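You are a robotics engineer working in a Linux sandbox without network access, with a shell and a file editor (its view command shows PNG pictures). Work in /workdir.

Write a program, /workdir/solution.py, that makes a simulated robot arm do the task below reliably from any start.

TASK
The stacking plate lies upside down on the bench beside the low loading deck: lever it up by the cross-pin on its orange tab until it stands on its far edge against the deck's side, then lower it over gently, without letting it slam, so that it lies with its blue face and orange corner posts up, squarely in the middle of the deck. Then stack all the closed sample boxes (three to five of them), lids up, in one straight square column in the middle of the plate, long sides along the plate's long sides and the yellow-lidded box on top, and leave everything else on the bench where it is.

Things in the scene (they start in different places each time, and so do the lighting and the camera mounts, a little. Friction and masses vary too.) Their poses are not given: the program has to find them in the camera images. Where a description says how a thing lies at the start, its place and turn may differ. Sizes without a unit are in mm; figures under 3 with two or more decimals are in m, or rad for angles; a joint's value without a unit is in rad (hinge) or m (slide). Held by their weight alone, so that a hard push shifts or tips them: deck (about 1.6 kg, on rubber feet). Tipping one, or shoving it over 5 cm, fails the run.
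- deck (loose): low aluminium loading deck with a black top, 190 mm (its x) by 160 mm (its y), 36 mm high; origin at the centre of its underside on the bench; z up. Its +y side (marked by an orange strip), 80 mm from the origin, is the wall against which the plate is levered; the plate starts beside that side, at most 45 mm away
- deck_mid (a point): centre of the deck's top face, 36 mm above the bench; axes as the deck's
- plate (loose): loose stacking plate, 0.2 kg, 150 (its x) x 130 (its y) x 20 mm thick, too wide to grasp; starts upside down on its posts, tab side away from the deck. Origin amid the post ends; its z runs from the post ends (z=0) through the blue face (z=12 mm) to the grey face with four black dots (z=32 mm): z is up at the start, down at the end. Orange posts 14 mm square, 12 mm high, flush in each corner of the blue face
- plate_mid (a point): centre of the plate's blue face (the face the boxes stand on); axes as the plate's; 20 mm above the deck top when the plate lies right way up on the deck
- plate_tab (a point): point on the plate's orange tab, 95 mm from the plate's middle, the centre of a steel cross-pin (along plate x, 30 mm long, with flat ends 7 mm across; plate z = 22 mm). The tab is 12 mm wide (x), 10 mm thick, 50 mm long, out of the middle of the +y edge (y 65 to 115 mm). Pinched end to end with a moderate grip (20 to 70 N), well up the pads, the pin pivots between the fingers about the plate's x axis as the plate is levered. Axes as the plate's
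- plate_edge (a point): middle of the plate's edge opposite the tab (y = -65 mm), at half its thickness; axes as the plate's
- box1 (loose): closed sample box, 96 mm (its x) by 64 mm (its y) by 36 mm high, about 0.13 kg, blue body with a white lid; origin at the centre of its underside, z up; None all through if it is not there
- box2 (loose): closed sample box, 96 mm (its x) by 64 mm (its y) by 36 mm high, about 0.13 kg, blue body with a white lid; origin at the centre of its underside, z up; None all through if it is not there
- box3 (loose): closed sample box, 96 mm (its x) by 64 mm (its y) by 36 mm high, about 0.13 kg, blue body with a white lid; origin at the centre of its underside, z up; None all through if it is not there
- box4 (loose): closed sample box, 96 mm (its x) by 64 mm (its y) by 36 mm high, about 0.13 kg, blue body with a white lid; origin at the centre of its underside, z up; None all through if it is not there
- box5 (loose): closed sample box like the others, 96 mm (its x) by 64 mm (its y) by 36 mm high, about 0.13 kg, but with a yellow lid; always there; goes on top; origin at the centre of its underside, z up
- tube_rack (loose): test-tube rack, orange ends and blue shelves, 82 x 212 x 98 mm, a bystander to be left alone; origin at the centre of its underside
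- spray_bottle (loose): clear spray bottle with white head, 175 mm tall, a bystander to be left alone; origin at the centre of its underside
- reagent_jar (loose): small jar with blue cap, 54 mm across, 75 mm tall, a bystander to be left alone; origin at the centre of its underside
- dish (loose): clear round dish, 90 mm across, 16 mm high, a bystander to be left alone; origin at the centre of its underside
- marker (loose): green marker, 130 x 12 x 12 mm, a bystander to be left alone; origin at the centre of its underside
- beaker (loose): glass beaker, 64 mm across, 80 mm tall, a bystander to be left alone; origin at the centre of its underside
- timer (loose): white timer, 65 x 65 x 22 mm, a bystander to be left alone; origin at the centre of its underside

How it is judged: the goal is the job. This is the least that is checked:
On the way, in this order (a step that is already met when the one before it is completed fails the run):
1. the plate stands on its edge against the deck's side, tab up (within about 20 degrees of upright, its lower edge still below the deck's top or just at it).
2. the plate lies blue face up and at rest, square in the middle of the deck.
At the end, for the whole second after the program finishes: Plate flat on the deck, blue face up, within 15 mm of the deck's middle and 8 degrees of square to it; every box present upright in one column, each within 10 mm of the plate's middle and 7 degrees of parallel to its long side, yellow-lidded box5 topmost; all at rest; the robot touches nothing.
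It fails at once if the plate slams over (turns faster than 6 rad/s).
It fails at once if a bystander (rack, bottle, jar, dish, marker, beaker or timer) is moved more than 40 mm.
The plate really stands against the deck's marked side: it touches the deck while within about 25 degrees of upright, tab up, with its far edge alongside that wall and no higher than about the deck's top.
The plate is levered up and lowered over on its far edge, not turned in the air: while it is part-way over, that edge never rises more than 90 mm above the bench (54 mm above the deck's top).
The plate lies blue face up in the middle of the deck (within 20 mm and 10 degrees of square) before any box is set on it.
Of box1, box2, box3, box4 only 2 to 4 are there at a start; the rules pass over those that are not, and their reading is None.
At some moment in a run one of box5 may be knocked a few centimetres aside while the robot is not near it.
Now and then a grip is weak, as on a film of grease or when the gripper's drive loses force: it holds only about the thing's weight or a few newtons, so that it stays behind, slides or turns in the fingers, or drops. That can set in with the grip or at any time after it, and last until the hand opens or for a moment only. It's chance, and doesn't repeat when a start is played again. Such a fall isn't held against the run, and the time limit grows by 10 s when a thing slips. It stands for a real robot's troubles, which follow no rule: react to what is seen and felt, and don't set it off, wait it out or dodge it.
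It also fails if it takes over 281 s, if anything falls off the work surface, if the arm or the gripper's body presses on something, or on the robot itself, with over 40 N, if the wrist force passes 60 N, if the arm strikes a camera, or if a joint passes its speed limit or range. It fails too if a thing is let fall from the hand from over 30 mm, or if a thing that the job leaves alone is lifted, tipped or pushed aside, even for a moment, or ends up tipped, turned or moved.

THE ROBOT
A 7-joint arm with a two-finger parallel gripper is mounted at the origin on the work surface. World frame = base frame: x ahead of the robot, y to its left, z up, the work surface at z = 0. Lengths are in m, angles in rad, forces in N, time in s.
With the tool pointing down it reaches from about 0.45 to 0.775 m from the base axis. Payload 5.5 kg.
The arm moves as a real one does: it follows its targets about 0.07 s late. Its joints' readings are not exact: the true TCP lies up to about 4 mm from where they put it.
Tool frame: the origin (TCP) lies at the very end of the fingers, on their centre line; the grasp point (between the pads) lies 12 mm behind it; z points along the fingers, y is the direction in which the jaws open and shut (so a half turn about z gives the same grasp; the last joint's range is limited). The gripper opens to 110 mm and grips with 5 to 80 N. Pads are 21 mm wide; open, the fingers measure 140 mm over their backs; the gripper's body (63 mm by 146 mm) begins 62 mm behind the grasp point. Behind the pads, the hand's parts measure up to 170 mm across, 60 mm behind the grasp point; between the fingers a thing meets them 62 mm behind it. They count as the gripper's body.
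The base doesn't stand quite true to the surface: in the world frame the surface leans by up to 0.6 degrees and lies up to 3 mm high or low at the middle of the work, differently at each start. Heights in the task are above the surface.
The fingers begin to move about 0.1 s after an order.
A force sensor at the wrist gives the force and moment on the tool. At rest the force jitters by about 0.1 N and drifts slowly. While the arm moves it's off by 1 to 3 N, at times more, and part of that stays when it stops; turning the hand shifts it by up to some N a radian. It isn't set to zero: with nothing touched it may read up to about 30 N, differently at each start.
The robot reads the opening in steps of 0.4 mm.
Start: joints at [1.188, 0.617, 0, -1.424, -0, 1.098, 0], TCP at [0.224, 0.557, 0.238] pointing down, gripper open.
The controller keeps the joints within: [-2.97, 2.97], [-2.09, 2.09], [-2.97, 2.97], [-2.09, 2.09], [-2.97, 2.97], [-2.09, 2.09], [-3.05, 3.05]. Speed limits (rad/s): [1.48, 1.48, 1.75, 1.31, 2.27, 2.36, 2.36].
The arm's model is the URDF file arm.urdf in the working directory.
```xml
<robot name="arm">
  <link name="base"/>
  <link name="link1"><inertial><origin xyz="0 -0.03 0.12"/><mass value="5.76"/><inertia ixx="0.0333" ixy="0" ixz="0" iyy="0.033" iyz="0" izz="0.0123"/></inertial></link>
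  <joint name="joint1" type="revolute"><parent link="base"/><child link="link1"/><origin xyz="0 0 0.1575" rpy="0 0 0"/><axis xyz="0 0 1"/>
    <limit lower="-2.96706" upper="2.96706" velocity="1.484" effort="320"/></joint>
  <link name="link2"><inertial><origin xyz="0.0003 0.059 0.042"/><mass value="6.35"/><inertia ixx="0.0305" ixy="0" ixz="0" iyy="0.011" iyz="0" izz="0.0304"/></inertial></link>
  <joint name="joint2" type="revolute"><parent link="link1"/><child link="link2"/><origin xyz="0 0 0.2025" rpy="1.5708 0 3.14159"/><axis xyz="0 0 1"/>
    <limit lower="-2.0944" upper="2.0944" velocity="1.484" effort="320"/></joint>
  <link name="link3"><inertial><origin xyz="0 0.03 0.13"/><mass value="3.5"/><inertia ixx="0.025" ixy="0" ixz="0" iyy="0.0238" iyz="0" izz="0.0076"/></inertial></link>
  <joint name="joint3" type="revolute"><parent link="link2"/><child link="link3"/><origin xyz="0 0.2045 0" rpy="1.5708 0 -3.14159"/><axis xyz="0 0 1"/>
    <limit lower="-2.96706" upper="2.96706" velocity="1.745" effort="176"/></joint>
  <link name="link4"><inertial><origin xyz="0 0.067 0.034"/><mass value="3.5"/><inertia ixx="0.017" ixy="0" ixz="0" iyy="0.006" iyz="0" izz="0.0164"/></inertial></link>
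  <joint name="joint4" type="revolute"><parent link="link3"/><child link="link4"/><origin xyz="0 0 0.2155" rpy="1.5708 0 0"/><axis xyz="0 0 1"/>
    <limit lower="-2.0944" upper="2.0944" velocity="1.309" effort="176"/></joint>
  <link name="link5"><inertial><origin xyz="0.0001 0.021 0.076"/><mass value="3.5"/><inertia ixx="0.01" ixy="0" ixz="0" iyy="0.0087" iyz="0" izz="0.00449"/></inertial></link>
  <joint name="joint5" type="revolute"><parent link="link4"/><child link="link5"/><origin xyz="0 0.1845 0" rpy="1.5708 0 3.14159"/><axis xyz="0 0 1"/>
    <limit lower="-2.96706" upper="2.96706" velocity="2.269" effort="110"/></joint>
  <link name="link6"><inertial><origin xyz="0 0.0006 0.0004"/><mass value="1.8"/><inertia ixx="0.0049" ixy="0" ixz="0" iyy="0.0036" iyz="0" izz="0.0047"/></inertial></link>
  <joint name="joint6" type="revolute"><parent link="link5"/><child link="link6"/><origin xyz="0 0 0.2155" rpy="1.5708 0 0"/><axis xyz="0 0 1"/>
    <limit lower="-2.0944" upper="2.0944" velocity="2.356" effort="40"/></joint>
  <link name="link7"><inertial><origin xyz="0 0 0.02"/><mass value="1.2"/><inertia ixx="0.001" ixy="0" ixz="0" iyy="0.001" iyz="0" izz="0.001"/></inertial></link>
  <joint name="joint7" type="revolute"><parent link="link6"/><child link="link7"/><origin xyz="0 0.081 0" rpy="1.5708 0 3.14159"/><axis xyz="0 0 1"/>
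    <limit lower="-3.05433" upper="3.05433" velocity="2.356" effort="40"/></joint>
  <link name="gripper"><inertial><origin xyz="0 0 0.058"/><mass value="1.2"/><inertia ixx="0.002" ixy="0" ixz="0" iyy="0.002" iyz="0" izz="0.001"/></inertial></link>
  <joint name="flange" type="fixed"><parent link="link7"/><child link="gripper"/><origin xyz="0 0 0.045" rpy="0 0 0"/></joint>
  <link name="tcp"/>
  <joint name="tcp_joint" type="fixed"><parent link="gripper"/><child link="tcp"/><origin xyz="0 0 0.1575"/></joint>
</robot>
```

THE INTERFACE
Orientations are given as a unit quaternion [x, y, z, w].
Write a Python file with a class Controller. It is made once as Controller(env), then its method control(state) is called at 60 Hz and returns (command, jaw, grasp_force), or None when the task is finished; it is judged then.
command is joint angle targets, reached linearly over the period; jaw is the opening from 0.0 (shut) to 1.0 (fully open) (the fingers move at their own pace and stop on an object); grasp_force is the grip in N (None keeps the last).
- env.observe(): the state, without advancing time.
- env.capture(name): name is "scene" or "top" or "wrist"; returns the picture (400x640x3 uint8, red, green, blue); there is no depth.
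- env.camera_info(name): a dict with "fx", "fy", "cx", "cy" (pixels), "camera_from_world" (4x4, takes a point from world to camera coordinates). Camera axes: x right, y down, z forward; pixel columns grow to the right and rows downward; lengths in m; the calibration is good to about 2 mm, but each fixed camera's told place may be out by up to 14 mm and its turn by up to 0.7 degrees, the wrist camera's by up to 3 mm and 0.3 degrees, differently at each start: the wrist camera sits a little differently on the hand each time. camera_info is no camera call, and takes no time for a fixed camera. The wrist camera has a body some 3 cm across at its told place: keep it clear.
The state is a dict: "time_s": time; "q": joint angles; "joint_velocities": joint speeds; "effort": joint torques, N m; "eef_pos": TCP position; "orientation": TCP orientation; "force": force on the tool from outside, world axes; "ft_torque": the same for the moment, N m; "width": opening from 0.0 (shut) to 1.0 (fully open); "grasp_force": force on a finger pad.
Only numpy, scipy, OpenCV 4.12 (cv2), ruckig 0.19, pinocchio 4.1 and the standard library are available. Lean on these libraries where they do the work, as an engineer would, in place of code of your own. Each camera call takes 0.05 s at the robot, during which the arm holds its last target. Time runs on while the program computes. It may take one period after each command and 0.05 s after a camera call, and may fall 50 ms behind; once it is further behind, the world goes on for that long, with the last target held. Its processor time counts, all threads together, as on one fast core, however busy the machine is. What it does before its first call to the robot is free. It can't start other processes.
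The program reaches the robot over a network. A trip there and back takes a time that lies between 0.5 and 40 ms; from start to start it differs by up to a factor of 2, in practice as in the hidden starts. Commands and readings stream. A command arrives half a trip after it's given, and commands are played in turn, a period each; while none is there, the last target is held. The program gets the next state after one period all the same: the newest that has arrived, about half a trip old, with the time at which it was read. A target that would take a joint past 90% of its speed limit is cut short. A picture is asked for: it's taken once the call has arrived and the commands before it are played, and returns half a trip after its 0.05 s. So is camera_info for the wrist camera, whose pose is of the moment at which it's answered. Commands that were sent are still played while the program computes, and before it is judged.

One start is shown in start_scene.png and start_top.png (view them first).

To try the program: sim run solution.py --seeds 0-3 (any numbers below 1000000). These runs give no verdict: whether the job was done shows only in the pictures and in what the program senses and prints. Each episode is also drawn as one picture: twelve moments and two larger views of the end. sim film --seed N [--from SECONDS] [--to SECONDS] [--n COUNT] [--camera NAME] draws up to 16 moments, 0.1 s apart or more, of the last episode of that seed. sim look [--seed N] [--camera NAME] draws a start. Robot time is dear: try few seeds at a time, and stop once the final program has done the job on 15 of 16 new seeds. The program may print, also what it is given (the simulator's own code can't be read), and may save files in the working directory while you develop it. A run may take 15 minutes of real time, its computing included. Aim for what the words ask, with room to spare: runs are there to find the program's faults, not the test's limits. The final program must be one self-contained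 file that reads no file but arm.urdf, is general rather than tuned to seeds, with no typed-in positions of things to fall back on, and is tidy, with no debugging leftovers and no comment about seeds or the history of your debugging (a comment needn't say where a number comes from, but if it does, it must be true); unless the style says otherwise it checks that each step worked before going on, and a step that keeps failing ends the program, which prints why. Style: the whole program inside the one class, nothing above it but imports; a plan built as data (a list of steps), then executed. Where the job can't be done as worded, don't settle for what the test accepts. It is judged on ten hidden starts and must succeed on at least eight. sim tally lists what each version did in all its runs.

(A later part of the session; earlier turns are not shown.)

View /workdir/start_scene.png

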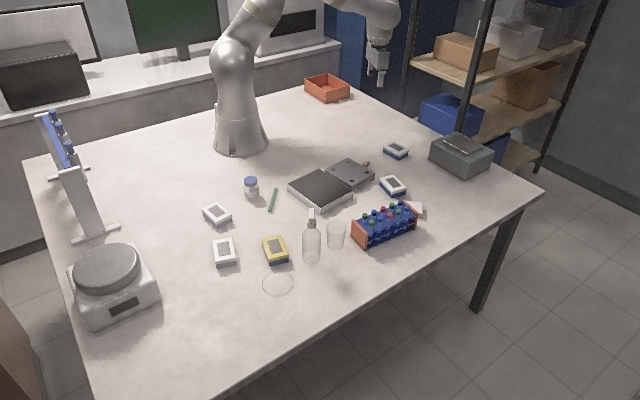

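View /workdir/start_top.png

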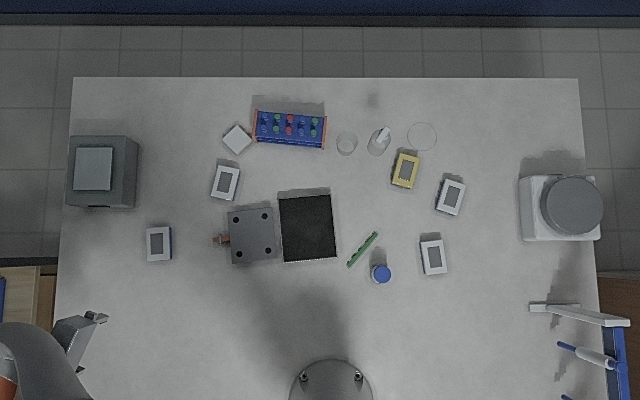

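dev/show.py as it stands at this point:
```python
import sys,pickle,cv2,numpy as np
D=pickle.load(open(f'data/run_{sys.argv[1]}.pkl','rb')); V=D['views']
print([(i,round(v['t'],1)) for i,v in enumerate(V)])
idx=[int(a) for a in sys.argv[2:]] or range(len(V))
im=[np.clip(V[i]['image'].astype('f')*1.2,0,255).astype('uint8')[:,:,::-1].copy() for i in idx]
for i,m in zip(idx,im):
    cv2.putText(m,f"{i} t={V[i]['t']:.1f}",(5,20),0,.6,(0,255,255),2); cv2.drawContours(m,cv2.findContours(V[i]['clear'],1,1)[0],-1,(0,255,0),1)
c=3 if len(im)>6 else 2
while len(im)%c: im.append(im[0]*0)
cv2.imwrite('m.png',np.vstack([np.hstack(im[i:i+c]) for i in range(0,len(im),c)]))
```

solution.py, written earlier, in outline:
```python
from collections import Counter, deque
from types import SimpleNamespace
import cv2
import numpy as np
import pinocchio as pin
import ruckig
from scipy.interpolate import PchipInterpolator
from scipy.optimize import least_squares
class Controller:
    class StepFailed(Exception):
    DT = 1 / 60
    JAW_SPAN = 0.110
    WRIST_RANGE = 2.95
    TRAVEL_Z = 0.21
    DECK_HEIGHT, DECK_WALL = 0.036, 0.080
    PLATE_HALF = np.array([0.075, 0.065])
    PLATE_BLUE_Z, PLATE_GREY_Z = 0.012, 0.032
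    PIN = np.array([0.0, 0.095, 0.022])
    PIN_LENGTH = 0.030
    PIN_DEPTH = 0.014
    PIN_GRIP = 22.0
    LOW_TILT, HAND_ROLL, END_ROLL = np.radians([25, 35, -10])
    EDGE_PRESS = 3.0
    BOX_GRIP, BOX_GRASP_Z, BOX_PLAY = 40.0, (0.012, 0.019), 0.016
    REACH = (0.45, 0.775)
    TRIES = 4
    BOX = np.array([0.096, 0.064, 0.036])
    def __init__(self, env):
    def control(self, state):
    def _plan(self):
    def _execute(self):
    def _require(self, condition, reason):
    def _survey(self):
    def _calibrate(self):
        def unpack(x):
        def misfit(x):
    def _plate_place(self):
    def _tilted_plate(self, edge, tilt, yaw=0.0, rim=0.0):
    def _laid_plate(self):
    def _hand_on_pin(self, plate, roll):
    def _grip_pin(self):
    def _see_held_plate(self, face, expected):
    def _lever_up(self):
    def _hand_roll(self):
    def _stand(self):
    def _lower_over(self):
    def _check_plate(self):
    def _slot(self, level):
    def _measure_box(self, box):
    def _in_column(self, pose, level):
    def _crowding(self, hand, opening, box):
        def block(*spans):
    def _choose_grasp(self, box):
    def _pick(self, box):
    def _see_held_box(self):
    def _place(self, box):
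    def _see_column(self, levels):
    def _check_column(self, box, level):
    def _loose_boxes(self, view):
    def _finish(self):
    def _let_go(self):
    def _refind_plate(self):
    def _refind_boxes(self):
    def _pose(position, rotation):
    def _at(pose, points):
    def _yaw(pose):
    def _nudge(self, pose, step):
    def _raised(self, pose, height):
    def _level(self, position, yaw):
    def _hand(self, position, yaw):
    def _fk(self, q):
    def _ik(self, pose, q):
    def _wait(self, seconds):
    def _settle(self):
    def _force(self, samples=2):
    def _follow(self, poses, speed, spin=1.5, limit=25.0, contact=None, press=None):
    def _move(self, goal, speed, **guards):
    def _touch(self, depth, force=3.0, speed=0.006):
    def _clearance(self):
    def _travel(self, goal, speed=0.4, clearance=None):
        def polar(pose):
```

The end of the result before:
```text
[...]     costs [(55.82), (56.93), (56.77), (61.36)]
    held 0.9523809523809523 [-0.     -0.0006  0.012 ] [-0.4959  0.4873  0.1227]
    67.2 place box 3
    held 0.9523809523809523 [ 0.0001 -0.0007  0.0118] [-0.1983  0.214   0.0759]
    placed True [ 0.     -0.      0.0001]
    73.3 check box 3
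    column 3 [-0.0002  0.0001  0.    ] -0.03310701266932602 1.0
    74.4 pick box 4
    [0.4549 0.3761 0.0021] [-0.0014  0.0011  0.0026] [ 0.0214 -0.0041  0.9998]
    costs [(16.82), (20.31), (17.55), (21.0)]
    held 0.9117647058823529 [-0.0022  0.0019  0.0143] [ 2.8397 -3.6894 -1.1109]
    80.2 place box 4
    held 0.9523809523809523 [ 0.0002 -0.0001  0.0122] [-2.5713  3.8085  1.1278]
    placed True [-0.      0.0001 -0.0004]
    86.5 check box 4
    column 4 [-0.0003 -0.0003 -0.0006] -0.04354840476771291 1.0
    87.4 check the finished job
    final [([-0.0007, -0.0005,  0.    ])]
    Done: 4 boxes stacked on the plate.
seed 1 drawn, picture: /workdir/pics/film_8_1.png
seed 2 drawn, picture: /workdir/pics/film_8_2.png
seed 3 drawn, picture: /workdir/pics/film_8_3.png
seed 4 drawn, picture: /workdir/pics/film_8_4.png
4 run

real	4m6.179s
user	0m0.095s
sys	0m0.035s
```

```bash
cd /workdir; cat > dev/occ.py <<'EOF'
import sys,pickle,cv2,numpy as np
from types import SimpleNamespace as N
sys.path.insert(0,'.')
from solution import Controller as C
c=C.__new__(C); out=[]
for t in sys.argv[1:]:
    V=pickle.load(open(f'data/run_{t}.pkl','rb'))['views'][:2]
    c.overviews=[N(**v) for v in V]
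    for v in c.overviews: v.image=v.image.astype('f'); v.silhouettes=c._silhouettes(v)
    X,Y=np.meshgrid(np.arange(.9,.2,-.003),np.arange(.6,-.6,-.003),indexing='ij')
    v=c.overviews[0]; im=c._sample(v.image,c._project(v.matrix,v.pose,np.stack([X,Y,0*X],-1))).clip(0,255).astype('uint8')
    for z,col in((.09,(255,0,0)),(.14,(0,255,0))):
        o=np.array([c._occupied(r) for r in np.stack([X,Y,0*X+z],-1)])
        cv2.drawContours(im,cv2.findContours((o>.5).astype('uint8'),1,1)[0],-1,col,1)
    s=c.overviews[1]; sc=(s.image*(1-.4*s.silhouettes[...,None]*[0,1,1])).clip(0,255).astype('uint8')[100:334,130:530]
    out.append(np.hstack([im,sc]))
cv2.imwrite('m2.png',cv2.resize(np.vstack(out),None,fx=2,fy=2)[:,:,::-1])
EOF
python dev/occ.py 3492 6840 8698 1578; python dev/show.py 1578 10 11 12 22 23 24
```

View /workdir/m2.png

View /workdir/m.png

```text
[(0, 0.0), (1, 1.0), (2, 3.6), (3, 5.3), (4, 7.0), (5, 8.0), (6, 17.6), (7, 22.2), (8, 24.8), (9, 34.1), (10, 35.5), (11, 41.3), (12, 46.0), (13, 49.2), (14, 51.1), (15, 54.7), (16, 58.0), (17, 61.6), (18, 63.7), (19, 67.2), (20, 71.0), (21, 74.4), (22, 76.6), (23, 80.2), (24, 84.0), (25, 87.4), (26, 90.5)]
```

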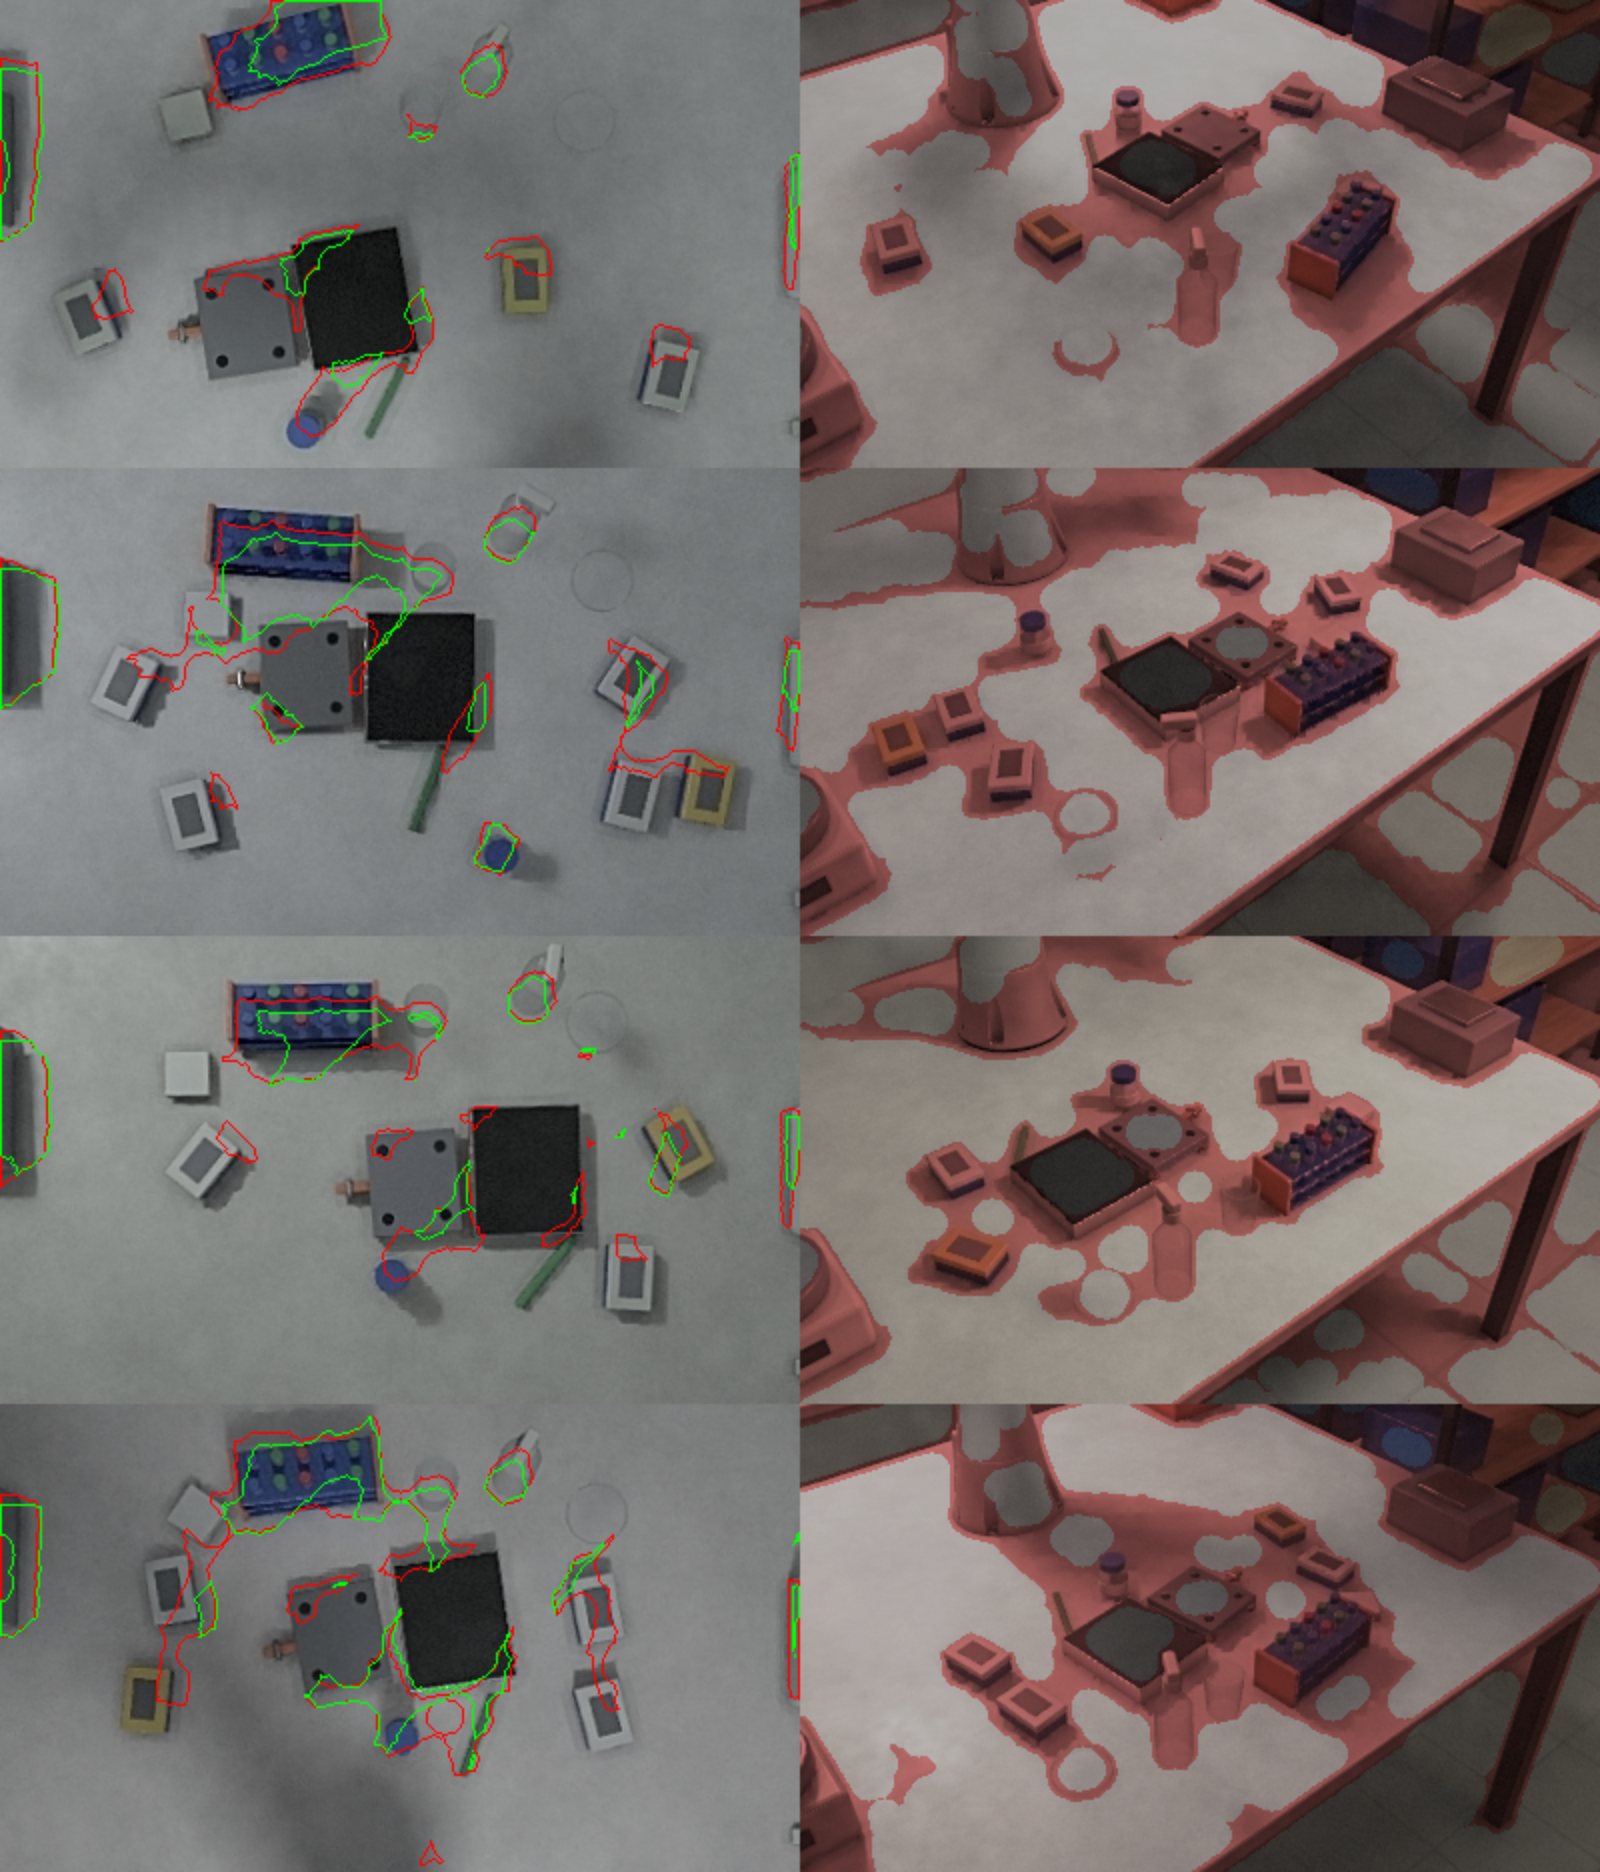

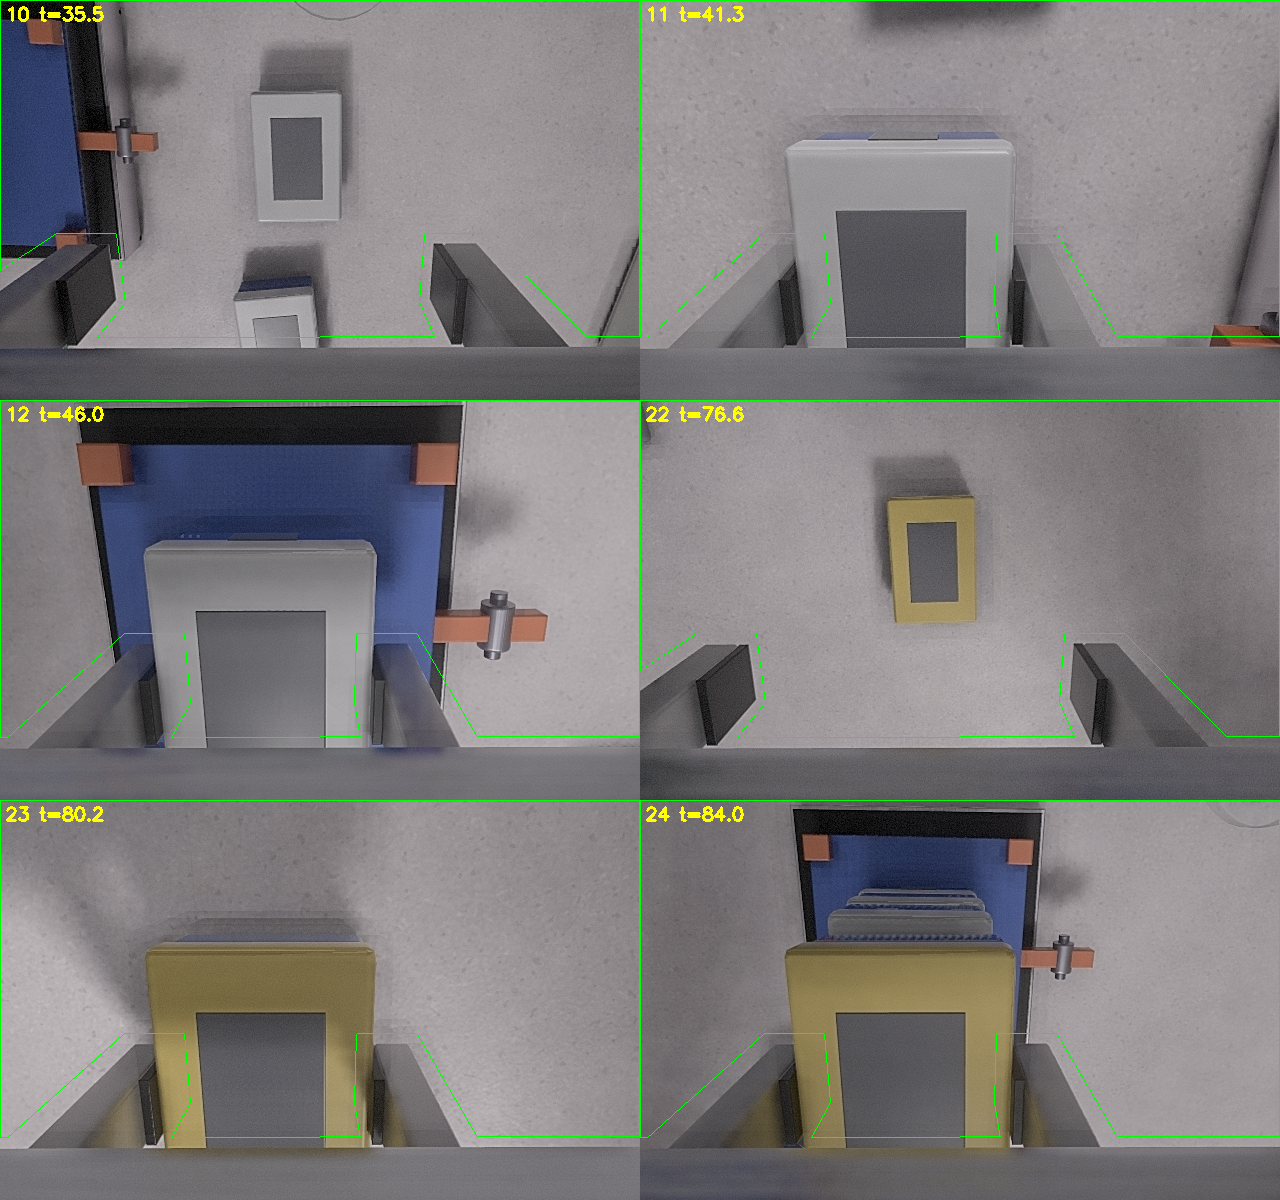

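```bash
cd /workdir; mkdir -p looks; time (for s in $(seq 100 147); do p=$(sim look --seed $s --camera top | awk '{print $2}'); cp $p looks/top_$s.png; done)
cat > dev/toptest.py <<'EOF'
import sys,pickle,cv2,numpy as np,glob
from types import SimpleNamespace as N
sys.path.insert(0,'.')
from solution import Controller as C
c=C.__new__(C); c.shapes=c._build_shapes(); c.lean=np.eye(3)
v0=pickle.load(open('data/run_9871.pkl','rb'))['views'][0]; out=[]
for f in sorted(glob.glob('looks/top_*')):
    im=cv2.imread(f)[:,:,::-1].astype('f'); v=N(**v0); v.image=im*128/np.percentile(im,75)
    mid=c._level([.61,0,0],0)
    d=c._find(v,'deck',mid,.3,range(-88,90,4))[0]; p=c._find(v,'grey face',d.pose,.25,range(-40,41,4))[0]
    A=c._find(v,'label',mid,.65,range(-90,90,6),count=10); B=c._find_boxes(v,mid,.65,10)
    print(f[-7:-4],'%.2f %.2f'%(d.score,p.score),int(np.degrees(c._yaw(d.pose))),len(B),sum(b.yellow for b in B),[round(float(a.score),2) for a in A[:7]],'r',[round(float(np.hypot(*b.pose[:2,3])),2) for b in B])
    o=v.image.clip(0,255).astype('uint8').copy()
    for b in B: cv2.circle(o,tuple(c._project(v.matrix,v.pose,c._at(b.pose,[0,0,.036])).astype(int).tolist()),3,(255,0,0),-1)
    out.append(o[90:320,110:530])
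for k in range(2):
    cv2.imwrite(f'm{k+1}.png',np.vstack([np.hstack(out[24*k+i:24*k+i+4]) for i in range(0,24,4)])[:,:,::-1])
EOF
python dev/toptest.py
```

View /workdir/m1.png

View /workdir/m2.png

```text
100 0.99 1.00 -9 3 1 [1.0, 1.0, 1.0, 0.71, 0.66, 0.59, 0.59] r [0.62, 0.62, 0.68]
101 1.00 1.00 0 4 1 [1.0, 1.0, 1.0, 1.0, 0.7, 0.66, 0.59] r [0.67, 0.52, 0.6, 0.61]
102 0.50 1.00 7 4 0 [1.0, 1.0, 1.0, 1.0, 0.64, 0.62, 0.57] r [0.56, 0.67, 0.47, 0.67]
103 0.99 1.00 6 4 1 [1.0, 1.0, 1.0, 1.0, 0.61, 0.59, 0.57] r [0.61, 0.54, 0.73, 0.7]
104 1.00 1.00 -9 5 1 [1.0, 1.0, 1.0, 1.0, 1.0, 0.61, 0.55] r [0.73, 0.67, 0.6, 0.66, 0.52]
105 1.00 1.00 -6 5 1 [1.0, 1.0, 1.0, 1.0, 0.79, 0.66, 0.59] r [0.46, 0.69, 0.7, 0.71, 0.86]
106 0.71 0.99 6 3 0 [1.0, 1.0, 1.0, 0.68, 0.64, 0.64, 0.62] r [0.61, 0.71, 0.61]
107 0.52 0.97 4 3 1 [1.0, 1.0, 1.0, 0.75, 0.62, 0.61, 0.61] r [0.65, 0.57, 0.67]
108 1.00 1.00 -5 5 1 [1.0, 1.0, 1.0, 1.0, 1.0, 0.77, 0.62] r [0.69, 0.5, 0.66, 0.58, 0.64]
109 1.00 1.00 -5 3 1 [1.0, 1.0, 1.0, 0.57, 0.57, 0.52, 0.5] r [0.62, 0.57, 0.63]
110 1.00 1.00 0 3 1 [1.0, 1.0, 1.0, 0.71, 0.7, 0.68, 0.54] r [0.67, 0.69, 0.65]
111 0.79 1.00 9 5 1 [1.0, 1.0, 1.0, 1.0, 1.0, 0.57, 0.5] r [0.71, 0.64, 0.53, 0.67, 0.59]
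112 1.00 1.00 -12 4 1 [1.0, 1.0, 1.0, 1.0, 0.66, 0.66, 0.64] r [0.68, 0.56, 0.67, 0.63]
113 0.72 1.00 -2 5 1 [1.0, 1.0, 1.0, 1.0, 1.0, 0.7, 0.64] r [0.6, 0.68, 0.54, 0.48, 0.64]
114 0.75 1.00 2 4 1 [1.0, 1.0, 1.0, 1.0, 0.7, 0.64, 0.61] r [0.65, 0.6, 0.66, 0.67]
115 0.98 1.00 7 5 1 [1.0, 1.0, 1.0, 1.0, 0.73, 0.73, 0.61] r [0.72, 0.69, 0.54, 0.6, 0.55]
116 0.96 1.00 10 3 1 [1.0, 1.0, 1.0, 0.64, 0.61, 0.57, 0.57] r [0.72, 0.6, 0.71]
117 0.99 1.00 -3 5 1 [1.0, 1.0, 1.0, 1.0, 1.0, 0.71, 0.66] r [0.68, 0.43, 0.57, 0.47, 0.67]
118 1.00 1.00 12 4 1 [1.0, 1.0, 1.0, 1.0, 0.75, 0.52, 0.5] r [0.72, 0.59, 0.69, 0.7]
119 1.00 1.00 -8 4 1 [1.0, 1.0, 1.0, 1.0, 0.64, 0.59, 0.59] r [0.52, 0.68, 0.63, 0.68]
120 0.52 1.00 3 5 1 [1.0, 1.0, 1.0, 1.0, 1.0, 0.7, 0.61] r [0.65, 0.67, 0.53, 0.58, 0.71]
121 1.00 1.00 1 4 1 [1.0, 1.0, 1.0, 1.0, 0.79, 0.66, 0.62] r [0.58, 0.65, 0.69, 0.51]
122 0.50 0.98 4 5 1 [1.0, 1.0, 1.0, 1.0, 1.0, 0.79, 0.75] r [0.5, 0.66, 0.72, 0.7, 0.61]
123 0.51 1.00 -7 5 1 [1.0, 1.0, 1.0, 1.0, 1.0, 0.77, 0.66] r [0.72, 0.66, 0.58, 0.51, 0.67]
124 1.00 1.00 -7 5 1 [1.0, 1.0, 1.0, 1.0, 1.0, 0.61, 0.61] r [0.7, 0.59, 0.66, 0.52, 0.68]
125 1.00 1.00 10 3 0 [1.0, 1.0, 1.0, 0.57, 0.55, 0.55, 0.54] r [0.68, 0.6, 0.53]
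126 0.84 1.00 -7 3 1 [1.0, 1.0, 1.0, 0.62, 0.62, 0.59, 0.55] r [0.68, 0.66, 0.73]
127 0.96 1.00 -7 5 1 [1.0, 1.0, 1.0, 1.0, 1.0, 0.66, 0.64] r [0.63, 0.58, 0.66, 0.71, 0.52]
128 0.67 1.00 9 3 1 [1.0, 1.0, 1.0, 0.7, 0.62, 0.61, 0.59] r [0.72, 0.61, 0.69]
129 1.00 1.00 8 3 1 [1.0, 1.0, 1.0, 0.64, 0.57, 0.55, 0.55] r [0.65, 0.54, 0.63]
130 0.56 0.92 -6 5 1 [1.0, 1.0, 1.0, 1.0, 1.0, 0.61, 0.59] r [0.7, 0.63, 0.64, 0.51, 0.6]
131 0.99 0.96 9 5 1 [1.0, 1.0, 1.0, 1.0, 1.0, 0.55, 0.55] r [0.63, 0.55, 0.71, 0.65, 0.63]
132 1.00 1.00 -9 4 0 [1.0, 1.0, 1.0, 1.0, 0.59, 0.57, 0.57] r [0.63, 0.59, 0.69, 0.56]
133 0.97 0.97 1 6 1 [1.0, 1.0, 1.0, 1.0, 1.0, 0.71, 0.62] r [0.52, 0.64, 0.68, 0.57, 0.68, 0.65]
134 0.99 1.00 -9 4 1 [1.0, 1.0, 1.0, 1.0, 0.64, 0.62, 0.55] r [0.43, 0.7, 0.58, 0.68]
135 1.00 1.00 11 3 1 [1.0, 1.0, 1.0, 0.68, 0.66, 0.57, 0.55] r [0.64, 0.67, 0.52]
136 1.00 1.00 4 3 1 [1.0, 1.0, 1.0, 0.68, 0.62, 0.61, 0.61] r [0.55, 0.6, 0.73]
137 0.65 1.00 3 5 1 [1.0, 1.0, 1.0, 1.0, 1.0, 0.8, 0.7] r [0.6, 0.69, 0.68, 0.71, 0.55]
138 0.74 1.00 0 3 1 [1.0, 1.0, 1.0, 0.64, 0.61, 0.59, 0.59] r [0.69, 0.69, 0.63]
139 0.68 1.00 -12 9 1 [1.0, 1.0, 1.0, 1.0, 1.0, 0.8, 0.77] r [0.65, 0.63, 0.59, 0.72, 0.51, 0.66, 0.6, 0.54, 0.46]
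140 1.00 1.00 0 4 1 [1.0, 1.0, 1.0, 1.0, 0.8, 0.61, 0.59] r [0.43, 0.59, 0.66, 0.66]
141 0.95 1.00 -8 5 1 [1.0, 1.0, 1.0, 1.0, 1.0, 0.62, 0.55] r [0.65, 0.7, 0.53, 0.69, 0.58]
142 0.75 1.00 8 4 1 [1.0, 1.0, 1.0, 1.0, 0.59, 0.52, 0.5] r [0.67, 0.58, 0.52, 0.7]
143 0.93 1.00 3 3 1 [1.0, 1.0, 1.0, 0.64, 0.62, 0.62, 0.57] r [0.69, 0.67, 0.7]
144 1.00 1.00 0 5 1 [1.0, 1.0, 1.0, 1.0, 1.0, 0.59, 0.59] r [0.65, 0.52, 0.69, 0.65, 0.59]
145 1.00 0.98 2 5 1 [1.0, 1.0, 1.0, 1.0, 0.71, 0.68, 0.61] r [0.66, 0.64, 0.58, 0.69, 0.66]
146 1.00 1.00 -4 3 1 [1.0, 1.0, 1.0, 0.75, 0.7, 0.68, 0.54] r [0.63, 0.59, 0.71]
147 0.56 1.00 1 5 1 [1.0, 1.0, 1.0, 1.0, 1.0, 0.73, 0.64] r [0.72, 0.68, 0.7, 0.6, 0.43]

real	4m30.504s
user	0m4.330s
sys	0m1.667s
```

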